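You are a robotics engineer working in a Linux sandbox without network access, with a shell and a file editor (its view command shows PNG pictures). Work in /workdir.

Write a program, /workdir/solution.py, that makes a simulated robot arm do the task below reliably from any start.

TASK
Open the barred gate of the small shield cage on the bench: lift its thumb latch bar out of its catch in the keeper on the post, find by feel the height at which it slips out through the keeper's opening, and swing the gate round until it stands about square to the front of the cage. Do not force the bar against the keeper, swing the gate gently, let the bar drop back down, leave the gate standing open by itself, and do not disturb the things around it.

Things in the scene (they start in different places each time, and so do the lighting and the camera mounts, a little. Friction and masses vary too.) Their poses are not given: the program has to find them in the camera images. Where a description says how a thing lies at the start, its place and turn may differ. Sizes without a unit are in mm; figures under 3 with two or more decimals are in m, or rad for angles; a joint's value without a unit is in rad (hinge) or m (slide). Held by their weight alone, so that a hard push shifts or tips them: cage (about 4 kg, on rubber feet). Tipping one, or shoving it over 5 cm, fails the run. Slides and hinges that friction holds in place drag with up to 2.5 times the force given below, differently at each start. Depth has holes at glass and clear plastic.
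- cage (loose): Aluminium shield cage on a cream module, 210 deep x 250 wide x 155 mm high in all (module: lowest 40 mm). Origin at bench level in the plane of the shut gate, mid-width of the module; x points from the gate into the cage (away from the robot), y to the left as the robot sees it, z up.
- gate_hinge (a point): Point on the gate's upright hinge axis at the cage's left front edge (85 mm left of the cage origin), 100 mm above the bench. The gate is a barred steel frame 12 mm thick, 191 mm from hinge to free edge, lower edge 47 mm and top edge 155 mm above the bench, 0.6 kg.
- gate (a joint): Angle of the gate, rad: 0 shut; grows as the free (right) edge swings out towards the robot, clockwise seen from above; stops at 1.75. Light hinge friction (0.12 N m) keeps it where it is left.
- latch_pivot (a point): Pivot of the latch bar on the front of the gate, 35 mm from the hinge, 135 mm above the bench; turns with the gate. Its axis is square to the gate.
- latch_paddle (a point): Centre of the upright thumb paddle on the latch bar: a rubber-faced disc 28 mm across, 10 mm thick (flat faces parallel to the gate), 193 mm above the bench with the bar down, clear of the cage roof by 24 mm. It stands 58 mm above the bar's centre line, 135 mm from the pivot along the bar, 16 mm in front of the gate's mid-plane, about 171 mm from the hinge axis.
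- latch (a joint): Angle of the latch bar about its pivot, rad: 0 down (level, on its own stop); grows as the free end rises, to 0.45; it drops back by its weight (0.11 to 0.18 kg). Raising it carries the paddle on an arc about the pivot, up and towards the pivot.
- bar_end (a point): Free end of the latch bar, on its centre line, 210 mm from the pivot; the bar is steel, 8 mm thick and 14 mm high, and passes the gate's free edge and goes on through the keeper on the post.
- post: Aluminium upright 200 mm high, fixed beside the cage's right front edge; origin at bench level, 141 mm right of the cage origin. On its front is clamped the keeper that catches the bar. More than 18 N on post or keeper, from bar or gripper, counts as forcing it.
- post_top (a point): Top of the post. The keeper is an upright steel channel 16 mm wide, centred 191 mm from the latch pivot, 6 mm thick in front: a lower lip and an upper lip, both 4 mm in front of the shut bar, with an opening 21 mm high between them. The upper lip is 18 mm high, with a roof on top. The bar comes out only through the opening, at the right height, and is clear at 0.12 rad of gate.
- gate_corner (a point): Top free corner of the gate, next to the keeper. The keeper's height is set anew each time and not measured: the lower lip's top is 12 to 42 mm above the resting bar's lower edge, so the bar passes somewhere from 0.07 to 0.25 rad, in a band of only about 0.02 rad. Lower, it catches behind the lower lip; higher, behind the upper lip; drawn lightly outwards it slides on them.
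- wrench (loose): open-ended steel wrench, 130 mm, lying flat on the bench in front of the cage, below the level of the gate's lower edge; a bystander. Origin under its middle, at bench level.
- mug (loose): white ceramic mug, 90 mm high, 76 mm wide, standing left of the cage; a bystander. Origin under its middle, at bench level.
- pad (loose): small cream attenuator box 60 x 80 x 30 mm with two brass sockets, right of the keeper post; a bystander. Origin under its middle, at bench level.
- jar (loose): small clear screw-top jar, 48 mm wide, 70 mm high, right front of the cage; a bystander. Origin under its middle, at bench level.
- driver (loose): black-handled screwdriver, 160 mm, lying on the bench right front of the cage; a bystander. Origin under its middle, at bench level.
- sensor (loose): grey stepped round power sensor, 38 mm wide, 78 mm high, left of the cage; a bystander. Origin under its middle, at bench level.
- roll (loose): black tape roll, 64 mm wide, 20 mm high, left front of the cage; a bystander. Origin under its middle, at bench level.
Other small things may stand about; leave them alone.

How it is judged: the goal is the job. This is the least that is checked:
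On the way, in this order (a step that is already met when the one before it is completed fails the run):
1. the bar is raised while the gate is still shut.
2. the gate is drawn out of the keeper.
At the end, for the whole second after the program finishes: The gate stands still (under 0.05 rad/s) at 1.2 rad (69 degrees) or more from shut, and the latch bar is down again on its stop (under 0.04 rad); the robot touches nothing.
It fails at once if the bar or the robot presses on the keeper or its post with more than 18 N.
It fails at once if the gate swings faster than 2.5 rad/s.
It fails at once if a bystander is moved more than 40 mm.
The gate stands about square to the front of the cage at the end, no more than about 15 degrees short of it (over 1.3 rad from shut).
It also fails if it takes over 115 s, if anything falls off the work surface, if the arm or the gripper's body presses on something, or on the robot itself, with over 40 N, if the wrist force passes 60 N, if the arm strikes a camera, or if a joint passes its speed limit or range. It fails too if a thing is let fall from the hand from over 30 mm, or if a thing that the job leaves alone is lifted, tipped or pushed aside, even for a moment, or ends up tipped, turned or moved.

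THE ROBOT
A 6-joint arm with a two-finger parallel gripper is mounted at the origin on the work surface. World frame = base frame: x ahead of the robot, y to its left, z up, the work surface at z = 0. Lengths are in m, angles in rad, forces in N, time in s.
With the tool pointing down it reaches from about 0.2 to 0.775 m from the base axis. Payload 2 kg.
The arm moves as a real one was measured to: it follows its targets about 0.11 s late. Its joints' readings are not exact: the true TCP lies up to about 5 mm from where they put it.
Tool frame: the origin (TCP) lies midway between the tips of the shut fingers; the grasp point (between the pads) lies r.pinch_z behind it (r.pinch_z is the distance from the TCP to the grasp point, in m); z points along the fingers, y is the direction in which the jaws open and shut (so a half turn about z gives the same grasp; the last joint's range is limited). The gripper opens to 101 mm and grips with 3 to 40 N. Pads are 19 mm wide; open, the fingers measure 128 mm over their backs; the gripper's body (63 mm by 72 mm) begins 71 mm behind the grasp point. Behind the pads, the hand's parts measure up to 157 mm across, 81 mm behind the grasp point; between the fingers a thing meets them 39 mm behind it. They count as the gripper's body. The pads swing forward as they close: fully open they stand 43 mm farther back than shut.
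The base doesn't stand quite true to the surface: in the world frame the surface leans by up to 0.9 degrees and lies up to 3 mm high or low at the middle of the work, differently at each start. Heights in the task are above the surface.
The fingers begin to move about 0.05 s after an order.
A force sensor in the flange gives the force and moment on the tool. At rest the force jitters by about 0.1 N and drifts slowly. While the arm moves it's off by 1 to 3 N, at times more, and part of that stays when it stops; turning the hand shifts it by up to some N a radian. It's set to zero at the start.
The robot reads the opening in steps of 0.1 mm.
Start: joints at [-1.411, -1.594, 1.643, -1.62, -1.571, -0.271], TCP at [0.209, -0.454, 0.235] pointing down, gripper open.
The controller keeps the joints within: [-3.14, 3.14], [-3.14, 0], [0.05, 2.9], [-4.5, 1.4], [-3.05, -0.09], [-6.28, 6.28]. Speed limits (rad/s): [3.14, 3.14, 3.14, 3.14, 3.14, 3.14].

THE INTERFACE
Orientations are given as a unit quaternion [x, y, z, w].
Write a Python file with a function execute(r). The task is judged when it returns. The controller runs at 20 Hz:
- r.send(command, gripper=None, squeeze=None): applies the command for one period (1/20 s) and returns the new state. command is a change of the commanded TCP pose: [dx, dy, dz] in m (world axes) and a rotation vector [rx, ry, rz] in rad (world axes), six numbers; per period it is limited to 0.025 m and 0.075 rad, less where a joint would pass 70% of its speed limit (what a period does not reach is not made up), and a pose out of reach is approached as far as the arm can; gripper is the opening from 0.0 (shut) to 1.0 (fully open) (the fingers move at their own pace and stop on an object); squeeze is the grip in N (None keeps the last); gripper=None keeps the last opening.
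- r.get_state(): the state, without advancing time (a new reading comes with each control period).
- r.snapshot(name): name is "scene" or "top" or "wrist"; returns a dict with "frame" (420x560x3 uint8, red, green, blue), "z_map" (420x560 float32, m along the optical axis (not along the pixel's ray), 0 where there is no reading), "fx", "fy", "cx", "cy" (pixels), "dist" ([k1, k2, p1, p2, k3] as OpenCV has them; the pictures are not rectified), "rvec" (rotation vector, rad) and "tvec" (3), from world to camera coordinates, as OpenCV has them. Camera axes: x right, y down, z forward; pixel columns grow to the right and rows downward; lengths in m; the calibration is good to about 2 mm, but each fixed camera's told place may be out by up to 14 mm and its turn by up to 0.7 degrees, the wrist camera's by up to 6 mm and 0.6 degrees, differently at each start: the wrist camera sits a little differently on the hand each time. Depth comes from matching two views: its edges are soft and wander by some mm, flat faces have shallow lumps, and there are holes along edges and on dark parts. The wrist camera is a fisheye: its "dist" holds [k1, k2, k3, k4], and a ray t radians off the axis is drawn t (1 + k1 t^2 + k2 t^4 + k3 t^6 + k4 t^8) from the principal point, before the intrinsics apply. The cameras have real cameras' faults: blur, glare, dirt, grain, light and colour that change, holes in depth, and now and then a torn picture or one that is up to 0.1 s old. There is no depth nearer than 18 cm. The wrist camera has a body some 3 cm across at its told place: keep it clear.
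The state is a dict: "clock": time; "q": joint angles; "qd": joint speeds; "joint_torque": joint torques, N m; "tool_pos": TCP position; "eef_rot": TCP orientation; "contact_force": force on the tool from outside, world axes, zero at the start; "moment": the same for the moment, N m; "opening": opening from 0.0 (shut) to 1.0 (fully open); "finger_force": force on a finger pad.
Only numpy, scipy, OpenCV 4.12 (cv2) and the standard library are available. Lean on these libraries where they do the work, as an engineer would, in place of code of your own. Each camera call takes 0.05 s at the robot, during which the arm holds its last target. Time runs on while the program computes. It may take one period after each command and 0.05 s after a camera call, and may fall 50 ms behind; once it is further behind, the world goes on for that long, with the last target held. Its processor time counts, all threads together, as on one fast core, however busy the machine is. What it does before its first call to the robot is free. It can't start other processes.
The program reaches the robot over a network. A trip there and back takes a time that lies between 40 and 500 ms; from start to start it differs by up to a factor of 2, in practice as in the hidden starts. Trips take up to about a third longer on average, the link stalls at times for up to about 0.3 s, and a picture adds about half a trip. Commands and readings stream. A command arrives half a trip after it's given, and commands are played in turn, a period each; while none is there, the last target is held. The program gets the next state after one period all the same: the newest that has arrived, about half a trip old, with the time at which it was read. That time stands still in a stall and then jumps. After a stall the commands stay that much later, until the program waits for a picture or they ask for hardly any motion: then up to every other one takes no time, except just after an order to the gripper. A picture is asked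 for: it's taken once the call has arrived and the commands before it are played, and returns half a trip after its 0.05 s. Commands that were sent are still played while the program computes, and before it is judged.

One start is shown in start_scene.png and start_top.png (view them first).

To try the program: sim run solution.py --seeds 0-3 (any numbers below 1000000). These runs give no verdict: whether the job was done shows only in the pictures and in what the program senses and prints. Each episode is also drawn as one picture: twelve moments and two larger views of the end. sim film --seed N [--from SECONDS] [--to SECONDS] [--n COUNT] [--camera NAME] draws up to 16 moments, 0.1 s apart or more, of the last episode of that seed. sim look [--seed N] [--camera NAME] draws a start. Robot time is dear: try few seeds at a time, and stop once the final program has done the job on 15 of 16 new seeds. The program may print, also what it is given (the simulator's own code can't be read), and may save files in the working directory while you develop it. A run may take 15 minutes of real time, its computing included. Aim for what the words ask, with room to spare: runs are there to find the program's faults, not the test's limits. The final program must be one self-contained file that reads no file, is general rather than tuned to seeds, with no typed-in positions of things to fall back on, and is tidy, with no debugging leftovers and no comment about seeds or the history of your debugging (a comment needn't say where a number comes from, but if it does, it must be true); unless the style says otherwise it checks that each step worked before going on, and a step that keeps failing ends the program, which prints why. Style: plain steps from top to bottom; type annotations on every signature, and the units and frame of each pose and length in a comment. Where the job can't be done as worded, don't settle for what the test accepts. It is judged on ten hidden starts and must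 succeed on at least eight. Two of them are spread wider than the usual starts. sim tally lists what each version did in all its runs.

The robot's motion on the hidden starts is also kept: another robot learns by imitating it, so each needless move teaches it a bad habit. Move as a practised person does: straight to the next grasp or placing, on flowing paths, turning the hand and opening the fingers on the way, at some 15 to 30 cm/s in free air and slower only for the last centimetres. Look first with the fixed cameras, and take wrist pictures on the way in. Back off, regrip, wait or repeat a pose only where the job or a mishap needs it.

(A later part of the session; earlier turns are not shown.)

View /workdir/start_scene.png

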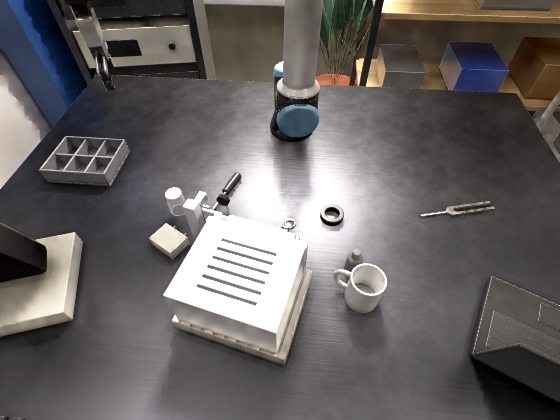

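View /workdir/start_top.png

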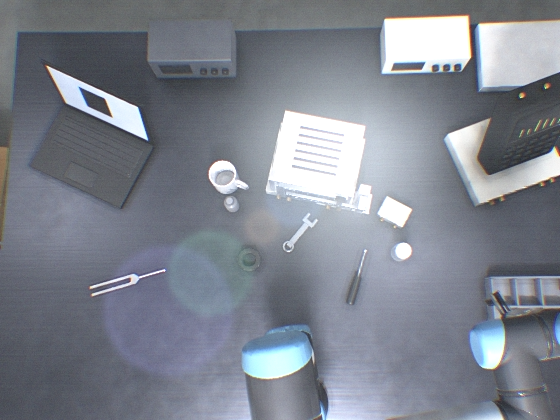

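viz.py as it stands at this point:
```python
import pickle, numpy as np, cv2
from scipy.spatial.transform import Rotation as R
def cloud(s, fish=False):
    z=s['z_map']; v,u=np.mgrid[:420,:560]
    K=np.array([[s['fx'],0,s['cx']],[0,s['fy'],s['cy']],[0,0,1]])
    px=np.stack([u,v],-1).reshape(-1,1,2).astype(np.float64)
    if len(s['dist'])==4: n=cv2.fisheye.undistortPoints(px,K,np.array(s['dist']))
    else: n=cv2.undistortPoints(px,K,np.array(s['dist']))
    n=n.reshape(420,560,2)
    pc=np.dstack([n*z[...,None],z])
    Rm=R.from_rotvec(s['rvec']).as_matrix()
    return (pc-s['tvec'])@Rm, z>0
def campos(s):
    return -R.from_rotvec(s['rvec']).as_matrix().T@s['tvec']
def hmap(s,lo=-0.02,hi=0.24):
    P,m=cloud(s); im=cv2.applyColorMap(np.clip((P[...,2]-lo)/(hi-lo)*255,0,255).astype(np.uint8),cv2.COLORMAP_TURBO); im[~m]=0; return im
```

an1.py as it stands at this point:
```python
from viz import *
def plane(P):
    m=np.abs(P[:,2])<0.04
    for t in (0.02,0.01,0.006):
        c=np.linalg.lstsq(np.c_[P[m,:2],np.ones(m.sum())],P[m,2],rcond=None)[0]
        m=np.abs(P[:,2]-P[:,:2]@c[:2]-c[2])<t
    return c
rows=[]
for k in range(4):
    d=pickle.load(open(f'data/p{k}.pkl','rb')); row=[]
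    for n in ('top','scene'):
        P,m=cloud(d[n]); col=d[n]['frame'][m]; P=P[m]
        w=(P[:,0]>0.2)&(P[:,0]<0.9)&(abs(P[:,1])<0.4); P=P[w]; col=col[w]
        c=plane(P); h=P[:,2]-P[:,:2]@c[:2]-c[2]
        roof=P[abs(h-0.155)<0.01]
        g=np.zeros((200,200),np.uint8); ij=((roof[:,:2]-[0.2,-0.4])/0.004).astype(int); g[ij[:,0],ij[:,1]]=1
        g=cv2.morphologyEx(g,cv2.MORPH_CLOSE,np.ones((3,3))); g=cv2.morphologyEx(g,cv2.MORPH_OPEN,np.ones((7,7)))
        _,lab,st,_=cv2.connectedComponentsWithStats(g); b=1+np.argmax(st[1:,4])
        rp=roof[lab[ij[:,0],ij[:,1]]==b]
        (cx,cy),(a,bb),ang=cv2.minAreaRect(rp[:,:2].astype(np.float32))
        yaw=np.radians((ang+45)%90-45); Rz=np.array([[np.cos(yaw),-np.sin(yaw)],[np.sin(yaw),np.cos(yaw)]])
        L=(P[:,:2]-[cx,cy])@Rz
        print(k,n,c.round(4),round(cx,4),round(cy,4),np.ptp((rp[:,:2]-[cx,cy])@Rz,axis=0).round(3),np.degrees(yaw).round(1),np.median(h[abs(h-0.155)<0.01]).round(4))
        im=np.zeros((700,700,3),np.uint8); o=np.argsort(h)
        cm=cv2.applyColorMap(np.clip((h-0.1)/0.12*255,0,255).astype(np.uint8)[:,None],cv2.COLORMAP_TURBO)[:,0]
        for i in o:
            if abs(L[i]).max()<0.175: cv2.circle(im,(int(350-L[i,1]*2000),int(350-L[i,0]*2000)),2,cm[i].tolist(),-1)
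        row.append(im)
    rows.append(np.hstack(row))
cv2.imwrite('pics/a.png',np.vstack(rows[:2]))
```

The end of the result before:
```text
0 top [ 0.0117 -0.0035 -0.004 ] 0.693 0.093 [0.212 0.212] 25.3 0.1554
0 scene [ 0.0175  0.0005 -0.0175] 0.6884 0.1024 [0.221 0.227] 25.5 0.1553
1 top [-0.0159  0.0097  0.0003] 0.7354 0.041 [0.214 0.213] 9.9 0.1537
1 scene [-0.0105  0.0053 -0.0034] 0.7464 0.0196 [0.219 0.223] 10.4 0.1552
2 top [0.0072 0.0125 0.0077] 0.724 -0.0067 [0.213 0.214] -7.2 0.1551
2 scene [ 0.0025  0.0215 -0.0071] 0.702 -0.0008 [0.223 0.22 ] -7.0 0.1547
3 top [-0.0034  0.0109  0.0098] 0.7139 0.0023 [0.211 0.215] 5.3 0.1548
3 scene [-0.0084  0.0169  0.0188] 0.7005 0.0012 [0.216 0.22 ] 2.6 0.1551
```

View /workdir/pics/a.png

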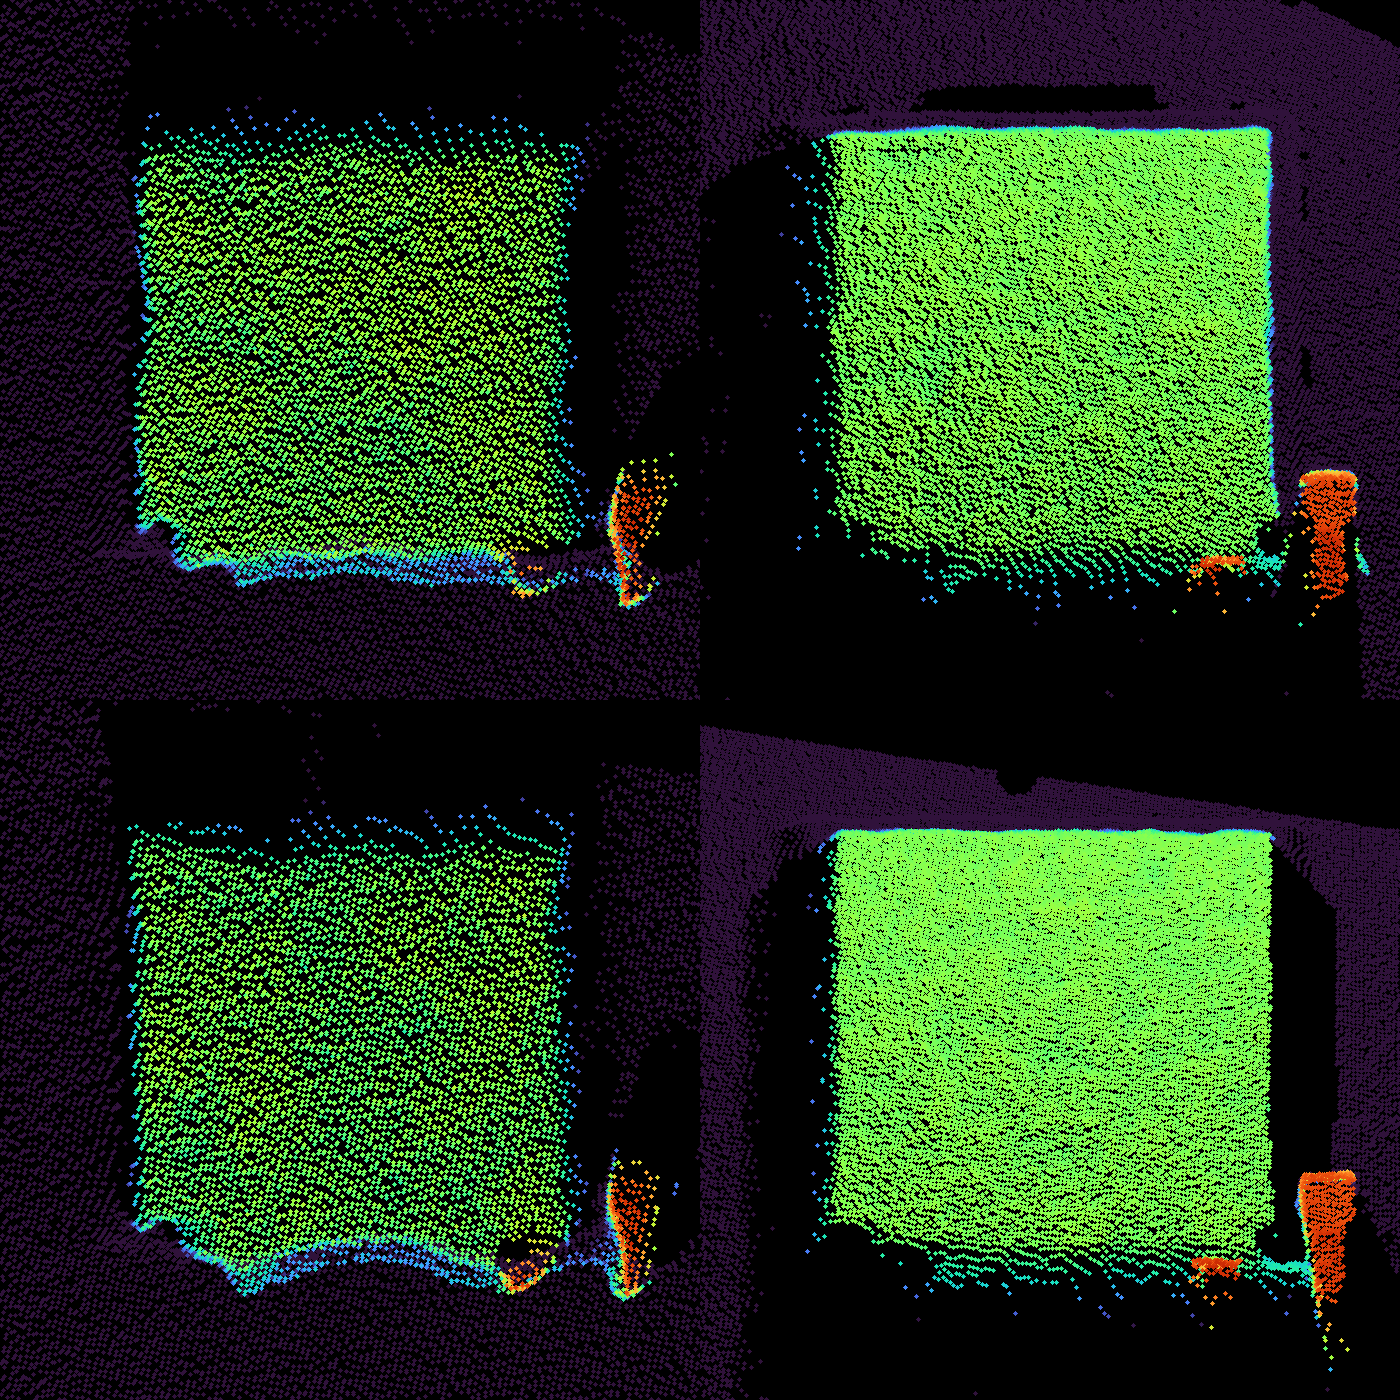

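```bash
cd /workdir; cat > probe2.py <<'E'
import pickle, time, numpy as np, os, cv2, sys
sys.path.insert(0,'/workdir')
from scipy.spatial.transform import Rotation as R
exec(open('/workdir/viz.py').read())
def plane(P):
    m=np.abs(P[:,2])<0.04
    for t in (0.02,0.01,0.006):
        c=np.linalg.lstsq(np.c_[P[m,:2],np.ones(m.sum())],P[m,2],rcond=None)[0]
        m=np.abs(P[:,2]-P[:,:2]@c[:2]-c[2])<t
    return c
def execute(r):
    s=r.get_state(); d={}
    d['top']=r.snapshot('top'); d['scene']=r.snapshot('scene')
    P,m=cloud(d['top']); P=P[m]
    w=(P[:,0]>0.2)&(P[:,0]<0.9)&(abs(P[:,1])<0.4); P=P[w]
    c=plane(P); h=P[:,2]-P[:,:2]@c[:2]-c[2]
    roof=P[abs(h-0.155)<0.01]
    g=np.zeros((200,200),np.uint8); ij=((roof[:,:2]-[0.2,-0.4])/0.004).astype(int); g[ij[:,0],ij[:,1]]=1
    g=cv2.morphologyEx(g,cv2.MORPH_CLOSE,np.ones((3,3))); g=cv2.morphologyEx(g,cv2.MORPH_OPEN,np.ones((7,7)))
    _,lab,st,_=cv2.connectedComponentsWithStats(g); b=1+np.argmax(st[1:,4])
    rp=roof[lab[ij[:,0],ij[:,1]]==b]
    (cx,cy),(a,bb),ang=cv2.minAreaRect(rp[:,:2].astype(np.float32))
    yaw=np.radians((ang+45)%90-45); C=R.from_euler('z',yaw); O=np.array([cx,cy,0])+C.apply([-0.1,0,0])
    d['O']=O; d['yaw']=yaw
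    cur=[s['tool_pos'].copy(),R.from_quat(s['eef_rot'])]; log=[]
    def go(p,Rt,T,g=None):
        p0,R0=cur; rv=(Rt*R0.inv()).as_rotvec(); n=int(T*20); u=np.linspace(0,1,n+1); u=u*u*(3-2*u)
        for du in np.diff(u):
            s=r.send(np.r_[(p-p0)*du,rv*du],gripper=g); log.append(s)
        for i in range(6): log.append(r.send(np.zeros(6)))
        cur[:]=[p,Rt]
    side=C*R.from_matrix(np.array([[0,-1,0],[-1,0,0],[0,0,-1]]).T)
    front=C*R.from_matrix(np.array([[-1,0,0],[0,1,0],[0,0,-1]]).T)
    d['w']=[]
    for p,Rt,T,g in [([-0.016,-0.085,0.30],side,3.5,0.45),([-0.016,-0.085,0.25],side,0.6,0.45),([-0.06,-0.05,0.27],side,0.6,0.45),([-0.05,-0.085,0.25],front,2,0.45),([-0.1,-0.085,0.17],C*R.from_euler('y',-0.5)*C.inv()*front,1.5,0.45)]:
        go(O+C.apply(p),Rt,T,g); w=r.snapshot('wrist'); w['state']=r.get_state(); d['w'].append(w)
        print(w['state']['tool_pos']-cur[0], w['state']['contact_force'],w['state']['q'])
    d['log']=log
    k=len(os.listdir('data'))
    pickle.dump(d,open(f'data/w{k}.pkl','wb'))
E
sim run probe2.py --seeds 0-1; ls data pics
python3 -c "
from viz import *
import glob
d=pickle.load(open(sorted(glob.glob('data/w*'))[0],'rb'))
cv2.imwrite('pics/a.png',np.vstack([np.hstack([w['frame'][...,::-1],hmap(w,0.1,0.22)]) for w in d['w']]))
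"
```

View /workdir/pics/a.png

```text
seed 0: ran (14.08 s)
  peaks (forces smoothed over 0.04 s; joint_speed as a share of its limit): {'wrist_N': 1.39, 'joint_speed': 0.36}
  printed:
    [ 4.32103654e-06 -1.71458489e-05  1.31506263e-05] [ 1.82487163 -1.03387327 -0.5378115 ] [-0.372504 -1.306068  1.151592 -1.416336 -1.570812  1.106184]
    [ 3.12386829e-06 -1.25559991e-06 -7.21233112e-06] [ 2.59513762 -0.07199965 -0.69890914] [-0.37248  -1.317144  1.293948 -1.547568 -1.570812  1.106196]
    [ 1.49263534e-06 -6.06850750e-06  2.07520641e-06] [ 3.86229373 -0.87176242 -0.64854263] [-0.351252 -1.44114   1.39248  -1.522128 -1.570812  1.127436]
    [-1.77689563e-09  2.33038850e-06 -5.91171450e-06] [  6.23455732 -12.74141879   0.06102718] [-0.399384 -1.398768  1.394256 -1.56624  -1.570788  2.65008 ]
    [ 5.05490910e-06 -4.64093317e-06  9.69759131e-06] [  5.19111092 -12.68704049   4.22973421] [-0.66672  -1.80306   2.197812 -2.34294  -1.234608  2.447568]
seed 1: ran (13.58 s)
  peaks (forces smoothed over 0.04 s; joint_speed as a share of its limit): {'wrist_N': 0.74, 'joint_speed': 0.36}
  printed:
    [-4.09633076e-06  1.39951449e-05 -9.32515890e-06] [-2.11373605 -0.82781535 -0.79478651] [-0.309588 -1.238628  1.062408 -1.394556 -1.570788  1.088904]
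    [-1.95094512e-06  4.90545917e-06  1.15139719e-05] [-1.59691062 -0.43903121  0.53390504] [-0.309588 -1.252824  1.209924 -1.527912 -1.570812  1.088904]
    [ 2.76387151e-06 -6.05633017e-06  2.15003465e-06] [-0.079577   -0.88708598 -0.04049353] [-0.290988 -1.380012  1.320768 -1.511556 -1.570812  1.107516]
    [ 5.41866950e-07 -4.64905016e-06 -2.10363307e-06] [-9.44784561  3.66057186  0.75654921] [-0.336192 -1.335444  1.317048 -1.552404 -1.5708    2.633112]
    [-1.01470360e-07  1.19711089e-05 -7.10371341e-07] [-10.49993062   2.02575819  -3.55701654] [-0.592128 -1.7265    2.138208 -2.358084 -1.232556  2.442024]
seed 0 drawn, picture: /workdir/pics/film_6_0.png
seed 1 drawn, picture: /workdir/pics/film_6_1.png
2 run
data:
p0.pkl
p1.pkl
p2.pkl
p3.pkl
w4.pkl
w5.pkl

pics:
a.png
film_6_0.png
film_6_1.png
look_1.png
```

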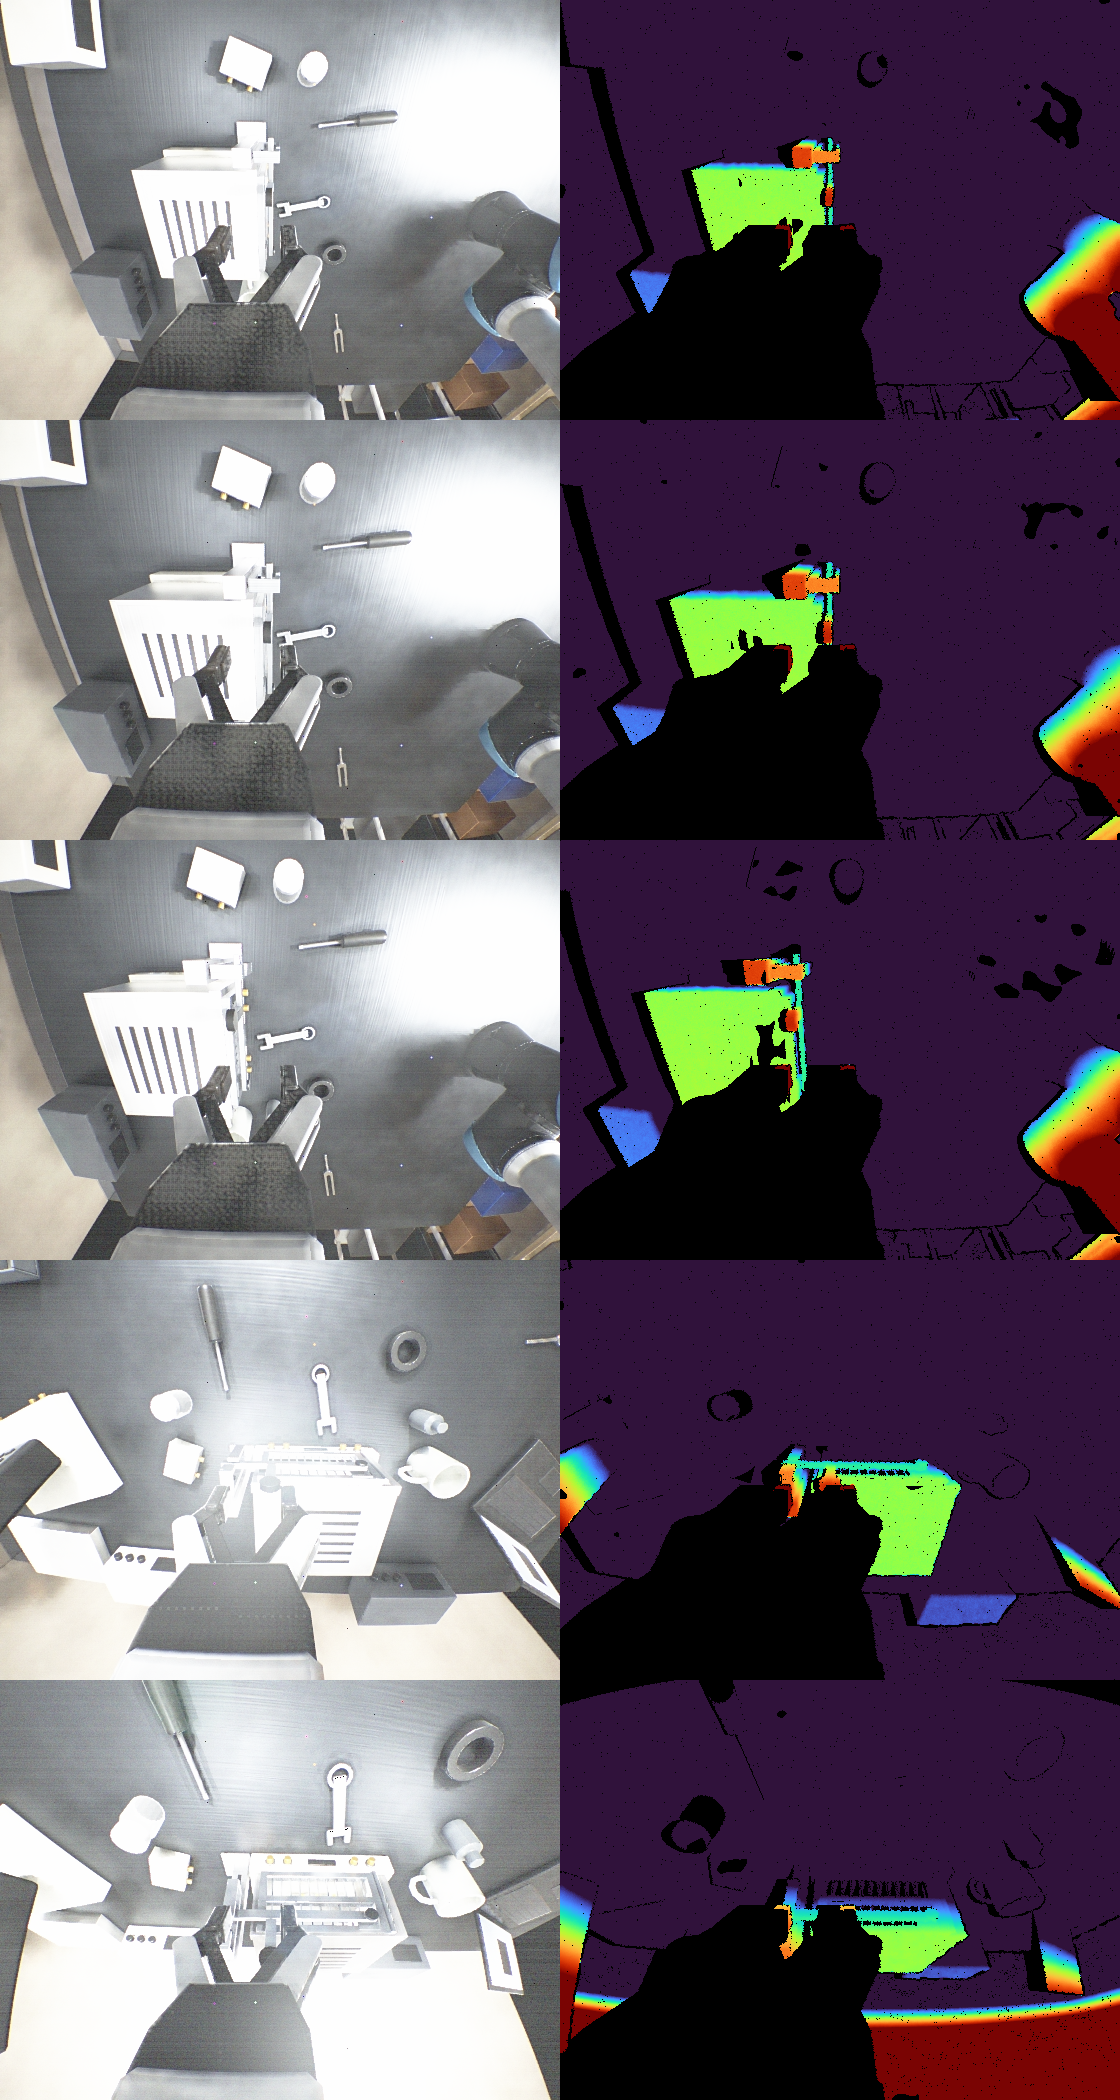

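```bash
cd /workdir; cat >> viz.py <<'E'
def plot(series,t,W=1400,H=220):
    out=[]
    for name,Y in series:
        Y=np.asarray(Y,float).reshape(len(t),-1); im=np.full((H,W,3),255,np.uint8); lo,hi=Y.min(),Y.max(); hi+=1e-9
        fx=lambda x:(60+(x-t[0])/(t[-1]-t[0])*(W-70)); fy=lambda y:(H-15-(y-lo)/(hi-lo)*(H-30))
        st=10**np.floor(np.log10((hi-lo)/2)); st*=(2 if (hi-lo)/st>10 else 1)
        for y in np.arange(np.ceil(lo/st)*st,hi,st):
            cv2.line(im,(60,int(fy(y))),(W,int(fy(y))),(220,220,220)); cv2.putText(im,f'{y:.3g}',(2,int(fy(y))+4),0,0.4,(0,0,0))
        for x in np.arange(np.ceil(t[0]),t[-1]):
            cv2.line(im,(int(fx(x)),0),(int(fx(x)),H),(220,220,220)); cv2.putText(im,f'{x:.0f}',(int(fx(x)),H-2),0,0.4,(0,0,0))
        for j in range(Y.shape[1]):
            cv2.polylines(im,[np.c_[fx(np.asarray(t)),fy(Y[:,j])].astype(np.int32)],False,[(0,0,255),(0,160,0),(255,0,0),(0,150,200),(200,0,200),(90,90,90)][j%6],1,cv2.LINE_AA)
        cv2.putText(im,name,(70,14),0,0.5,(0,0,0)); out.append(im)
    return np.vstack(out)
E
cat > an2.py <<'E'
from viz import *
rows=[];pl=[]
for f in ('w4','w5'):
    d=pickle.load(open(f'data/{f}.pkl','rb')); C=R.from_euler('z',d['yaw']); row=[];row2=[]
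    for w in d['w'][:3]:
        P,m=cloud(w); L=C.inv().apply(P[m]-d['O'])
        L=L[(L[:,2]>0.1)&(L[:,2]<0.215)]
        cm=cv2.applyColorMap(np.clip((L[:,2]-0.1)/0.12*255,0,255).astype(np.uint8)[:,None],cv2.COLORMAP_TURBO)[:,0]
        im=np.zeros((600,600,3),np.uint8)
        for g in np.arange(-0.2,0.2,0.02):
            cv2.line(im,(0,int(400-g*4000)),(600,int(400-g*4000)),(60,60,60));cv2.line(im,(int(-100-g*4000),0),(int(-100-g*4000),600),(60,60,60))
        for i in np.argsort(L[:,2]): cv2.circle(im,(int(-100-L[i,1]*4000),int(400-L[i,0]*4000)),2,cm[i].tolist(),-1)
        row.append(im)
    rows.append(np.hstack(row))
    lg=d['log']; t=np.array([s['clock'] for s in lg]); Rs=R.from_quat([s['eef_rot'] for s in lg]); F=np.array([s['contact_force'] for s in lg]); M=np.array([s['moment'] for s in lg])
    pl.append(plot([('F',F),('Ftool',Rs.inv().apply(F)),('M',M),('q',[s['q']-lg[0]['q'] for s in lg])],t))
cv2.imwrite('pics/a.png',np.vstack(rows)); cv2.imwrite('pics/b.png',np.vstack(pl))
d=pickle.load(open(f'data/w4.pkl','rb'))
cv2.imwrite('pics/c.png',np.hstack([cv2.resize(d['w'][1]['frame'][110:290,170:350,::-1],None,fx=4,fy=4,interpolation=cv2.INTER_CUBIC),cv2.resize(d['w'][4]['frame'][150:330,200:400,::-1],None,fx=4,fy=4,interpolation=cv2.INTER_CUBIC)]))
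E
python3 an2.py
```

View /workdir/pics/a.png

View /workdir/pics/b.png

View /workdir/pics/c.png

View /workdir/pics/film_6_0.png

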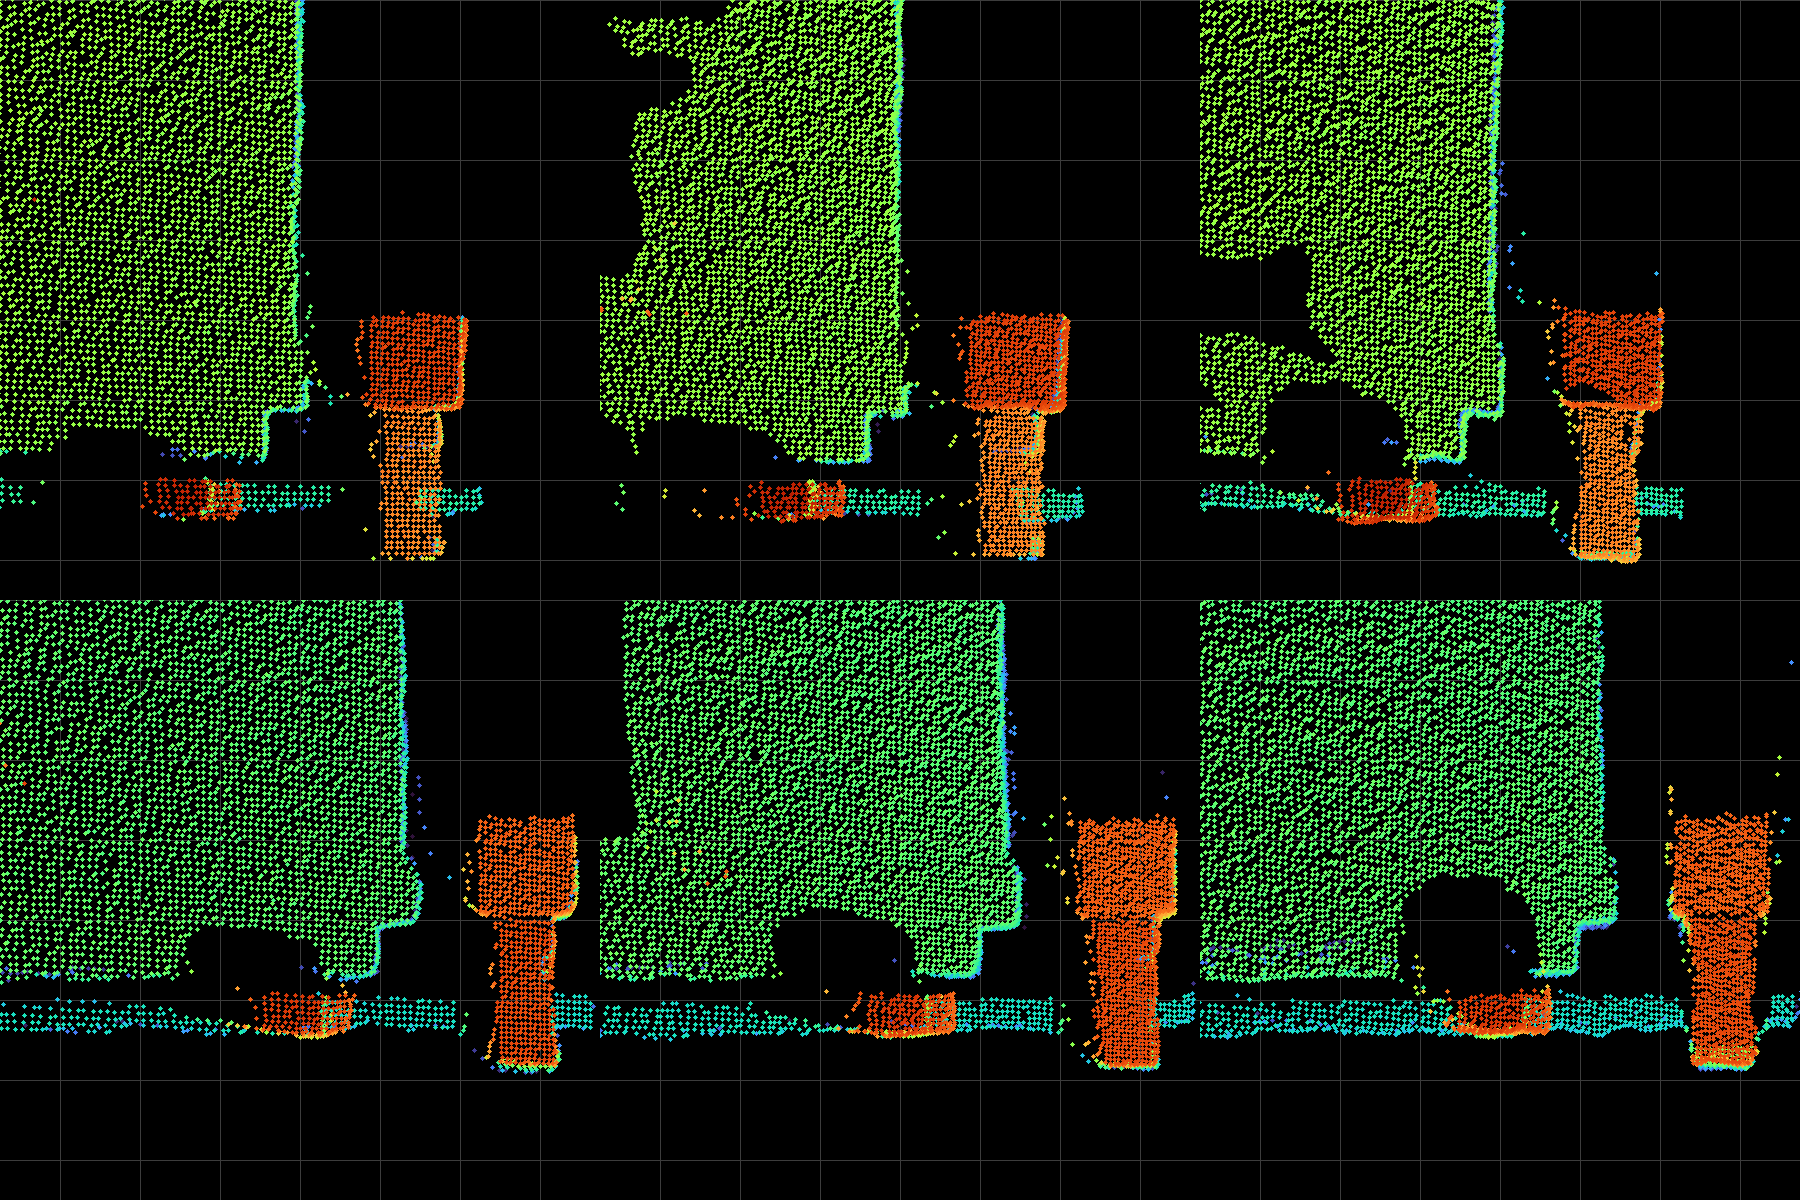

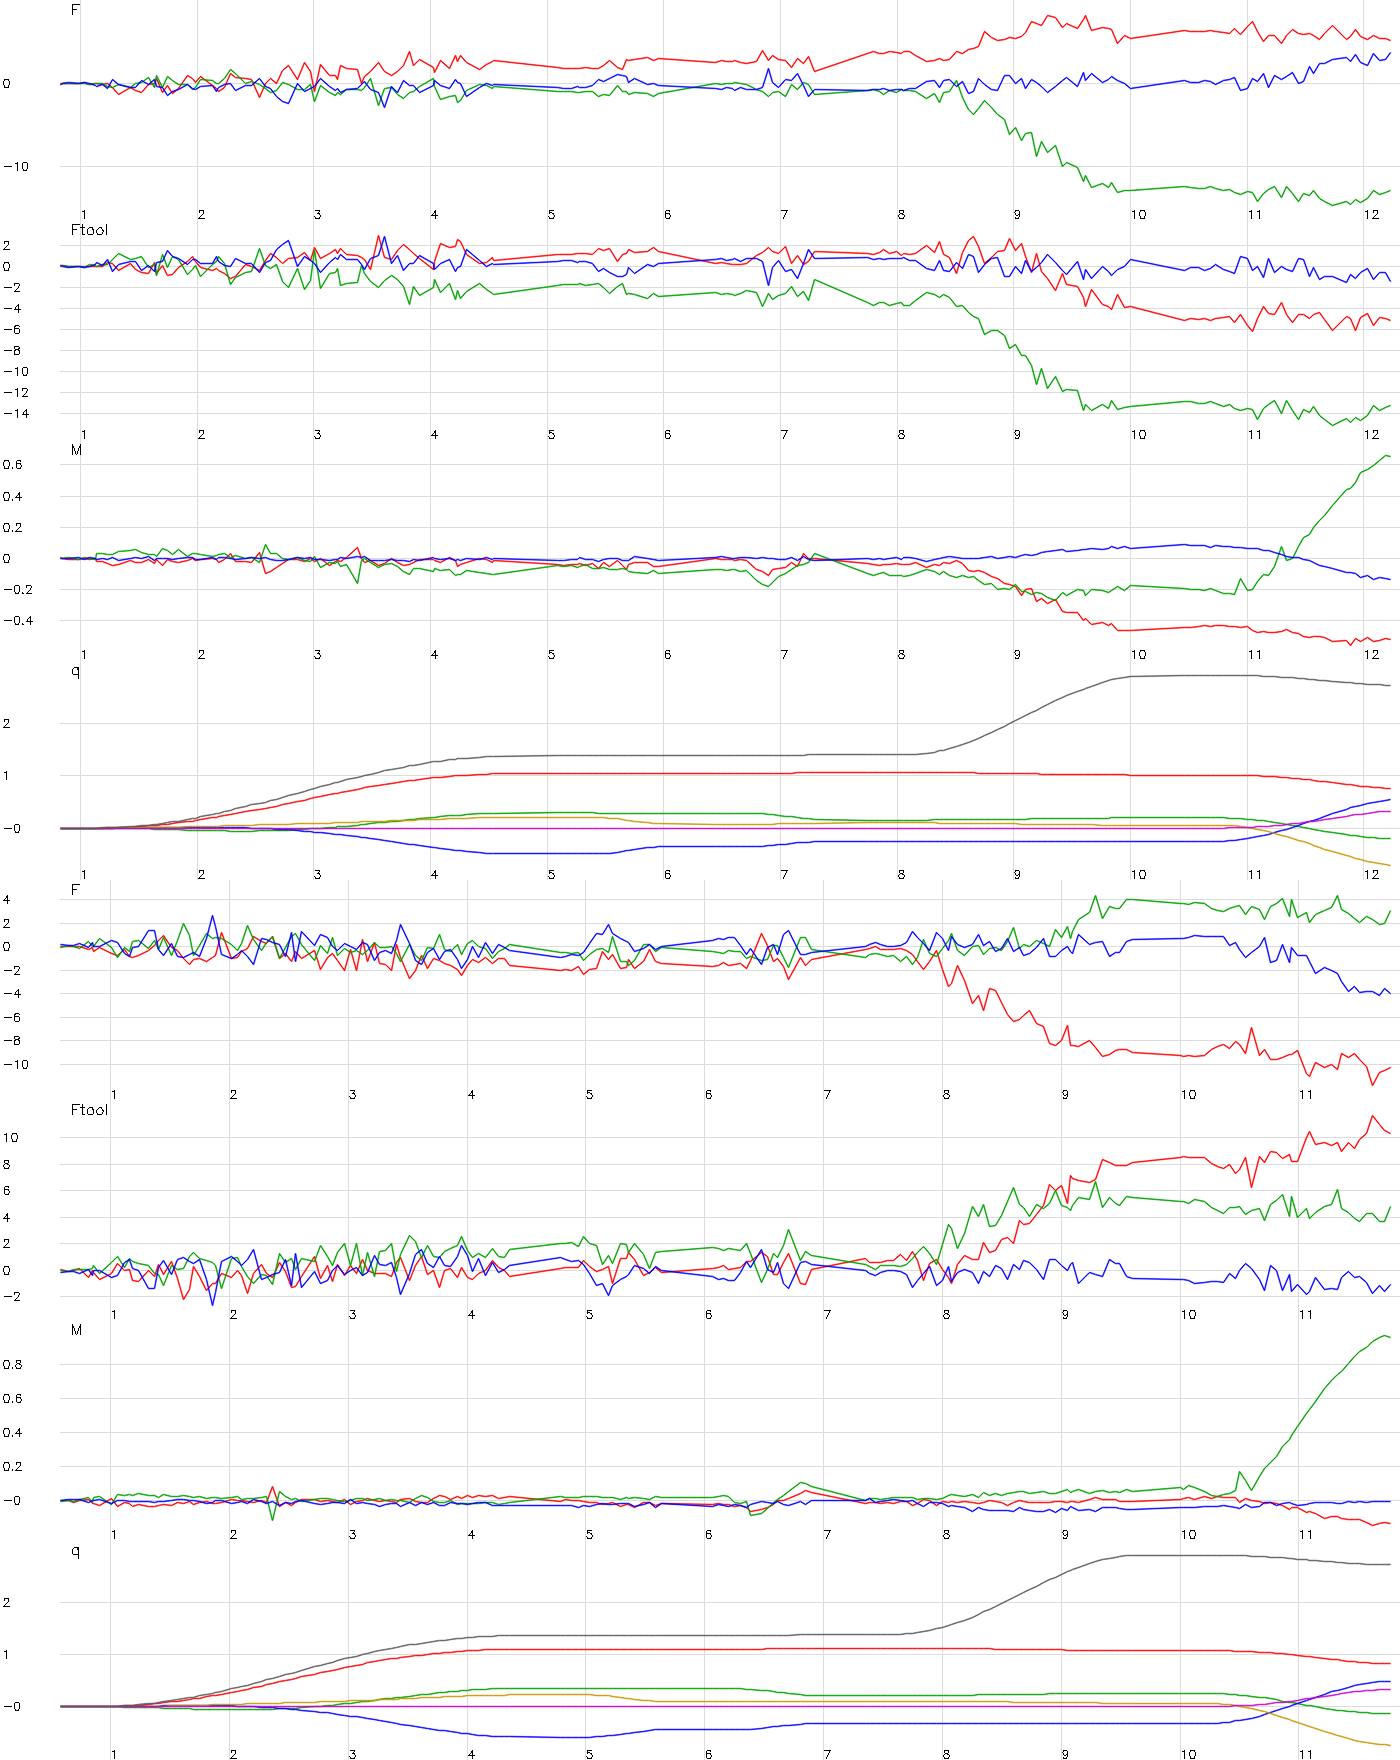

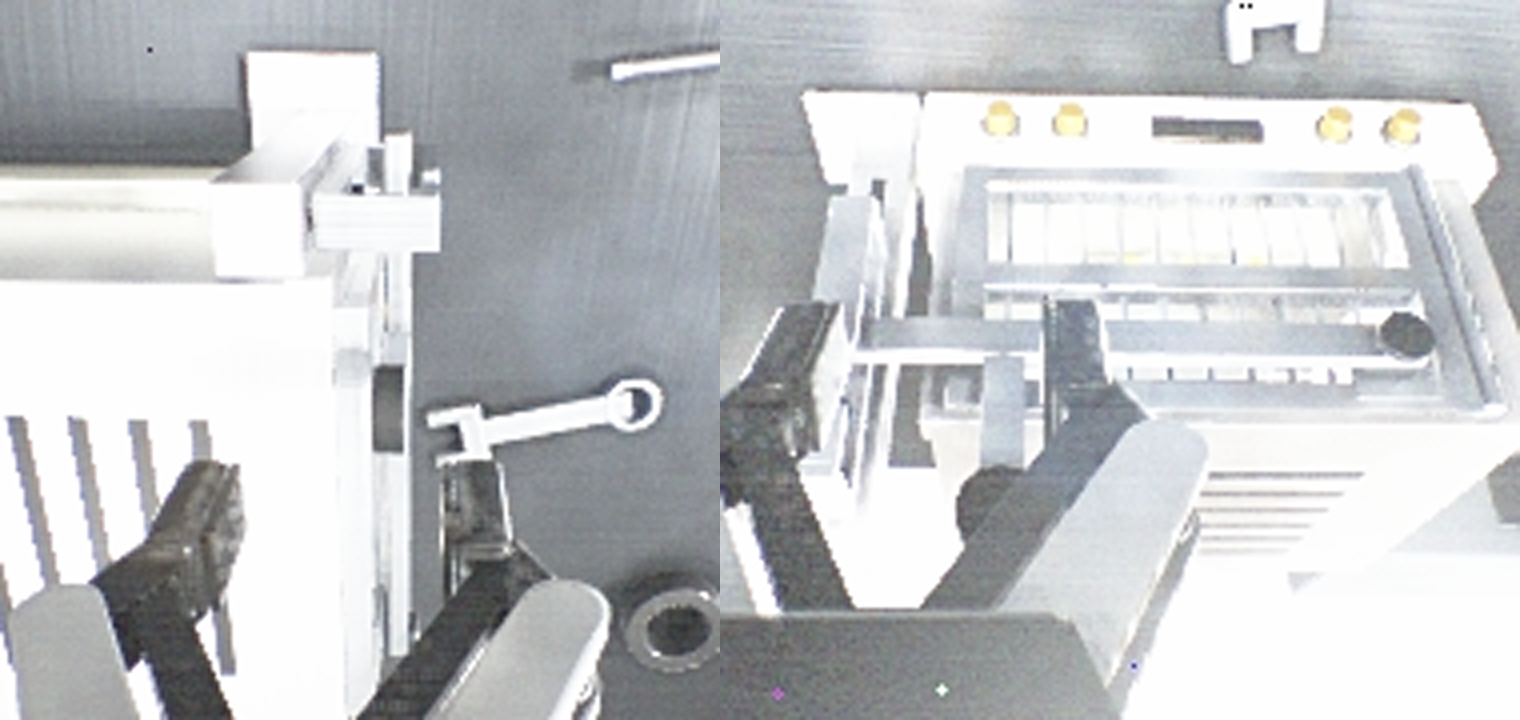

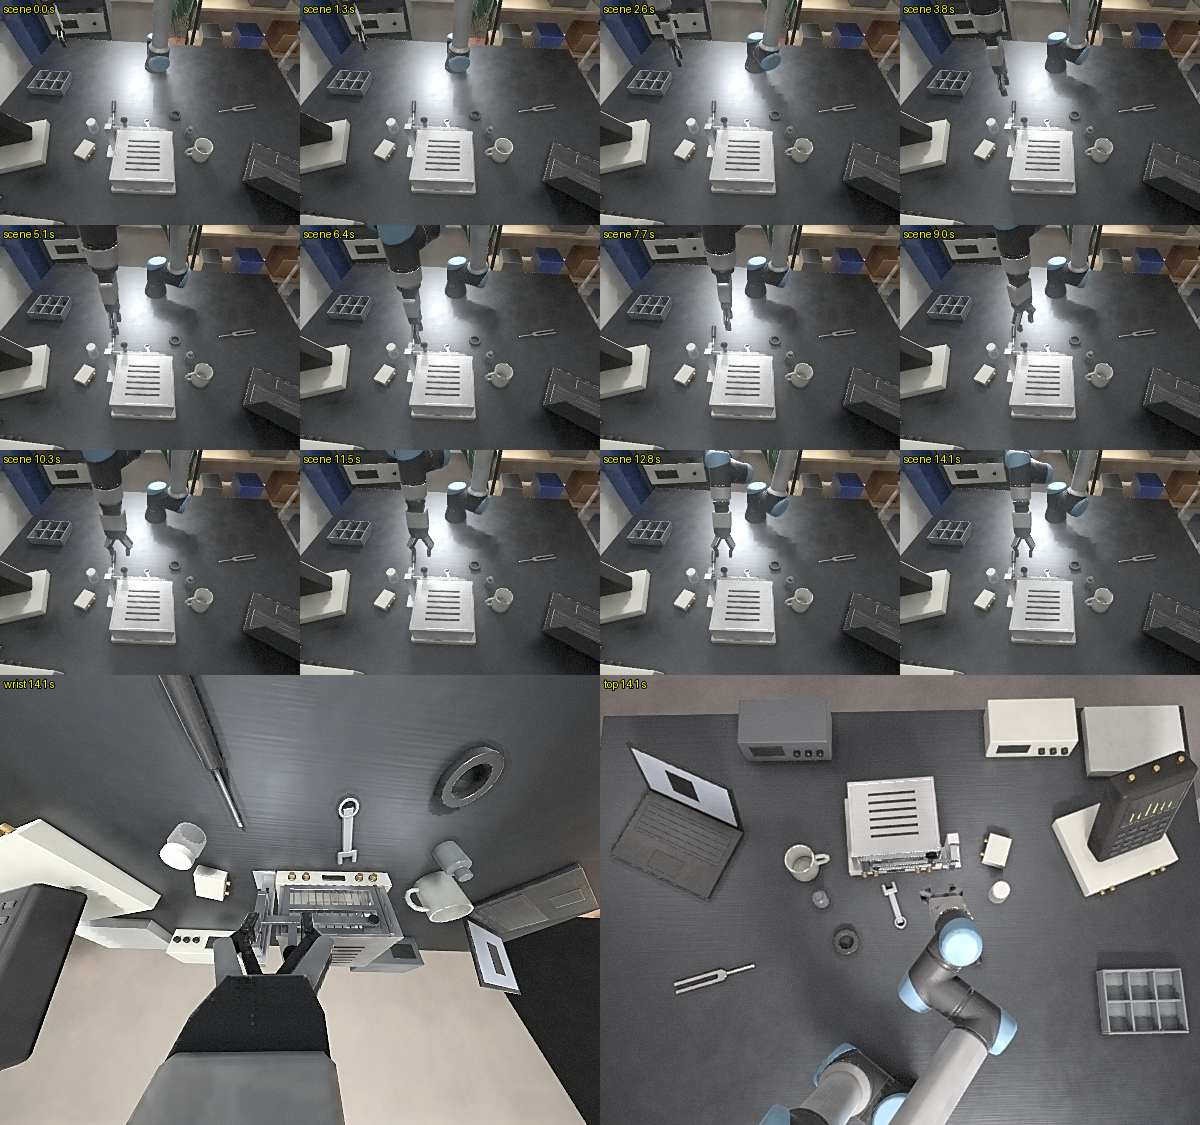

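```bash
cd /workdir; cat > an3.py <<'E'
from viz import *
import sys
rows=[]
for f in ('w4','w5'):
    d=pickle.load(open(f'data/{f}.pkl','rb')); row=[]
    for w in d['w'][:3]:
        P,m=cloud(w); s=w['state']; L=R.from_quat(s['eef_rot']).inv().apply(P[m]-s['tool_pos'])
        L=L[(abs(L[:,0])<0.03)&(abs(L[:,1])<0.06)&(abs(L[:,2])<0.03)]
        print(s['opening'],len(L),[np.percentile(L[L[:,1]*g>0],[5,50,95],axis=0).T.round(4).tolist() for g in (1,-1)])
        im=np.zeros((600,600,3),np.uint8)
        for g in range(0,600,60): cv2.line(im,(0,g),(600,g),(60,60,60));cv2.line(im,(g,0),(g,600),(60,60,60))
        for p in L:
            cv2.circle(im,(int(300+p[1]*6000),int(120-p[0]*6000)),2,(0,255,0),-1);cv2.circle(im,(int(300+p[1]*6000),int(480+p[2]*6000)),2,(0,255,255),-1)
        row.append(im)
    rows.append(np.hstack(row))
cv2.imwrite('pics/a.png',np.vstack(rows))
E
python3 an3.py
```

View /workdir/pics/a.png

```text
0.45000000000000007 156 [[[-0.0003, 0.0065, 0.0077], [0.0252, 0.0309, 0.036], [-0.0183, -0.0164, -0.0025]], [[-0.0147, 0.0045, 0.0074], [-0.0314, -0.0233, -0.0206], [-0.0212, -0.0163, 0.0024]]]
0.45000000000000007 178 [[[-0.0071, 0.0065, 0.0075], [0.0249, 0.0312, 0.0377], [-0.0185, -0.0151, 0.012]], [[-0.0153, 0.0016, 0.0071], [-0.0321, -0.0217, -0.0203], [-0.0229, -0.0168, -0.002]]]
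0.45000000000000007 155 [[[-0.0072, 0.0067, 0.0076], [0.0257, 0.0318, 0.0374], [-0.0181, -0.0159, 0.0078]], [[-0.0219, 0.0012, 0.007], [-0.0327, -0.0224, -0.0205], [-0.0214, -0.0161, 0.0163]]]
0.45000000000000007 185 [[[-0.0032, 0.0071, 0.0082], [0.0197, 0.0258, 0.0325], [-0.0174, -0.0141, 0.0067]], [[-0.0118, 0.0016, 0.0082], [-0.038, -0.0276, -0.0262], [-0.0206, -0.0158, 0.0013]]]
0.45000000000000007 174 [[[0.0064, 0.0073, 0.0081], [0.0196, 0.0249, 0.0311], [-0.0174, -0.0143, -0.0108]], [[-0.0121, 0.0025, 0.0079], [-0.0395, -0.0283, -0.0263], [-0.0205, -0.0155, 0.0048]]]
0.45000000000000007 175 [[[0.0034, 0.0071, 0.0079], [0.0201, 0.0249, 0.0311], [-0.0175, -0.0143, -0.0045]], [[-0.0223, 0.0009, 0.0074], [-0.0387, -0.0281, -0.0263], [-0.0193, -0.0148, 0.0045]]]
```

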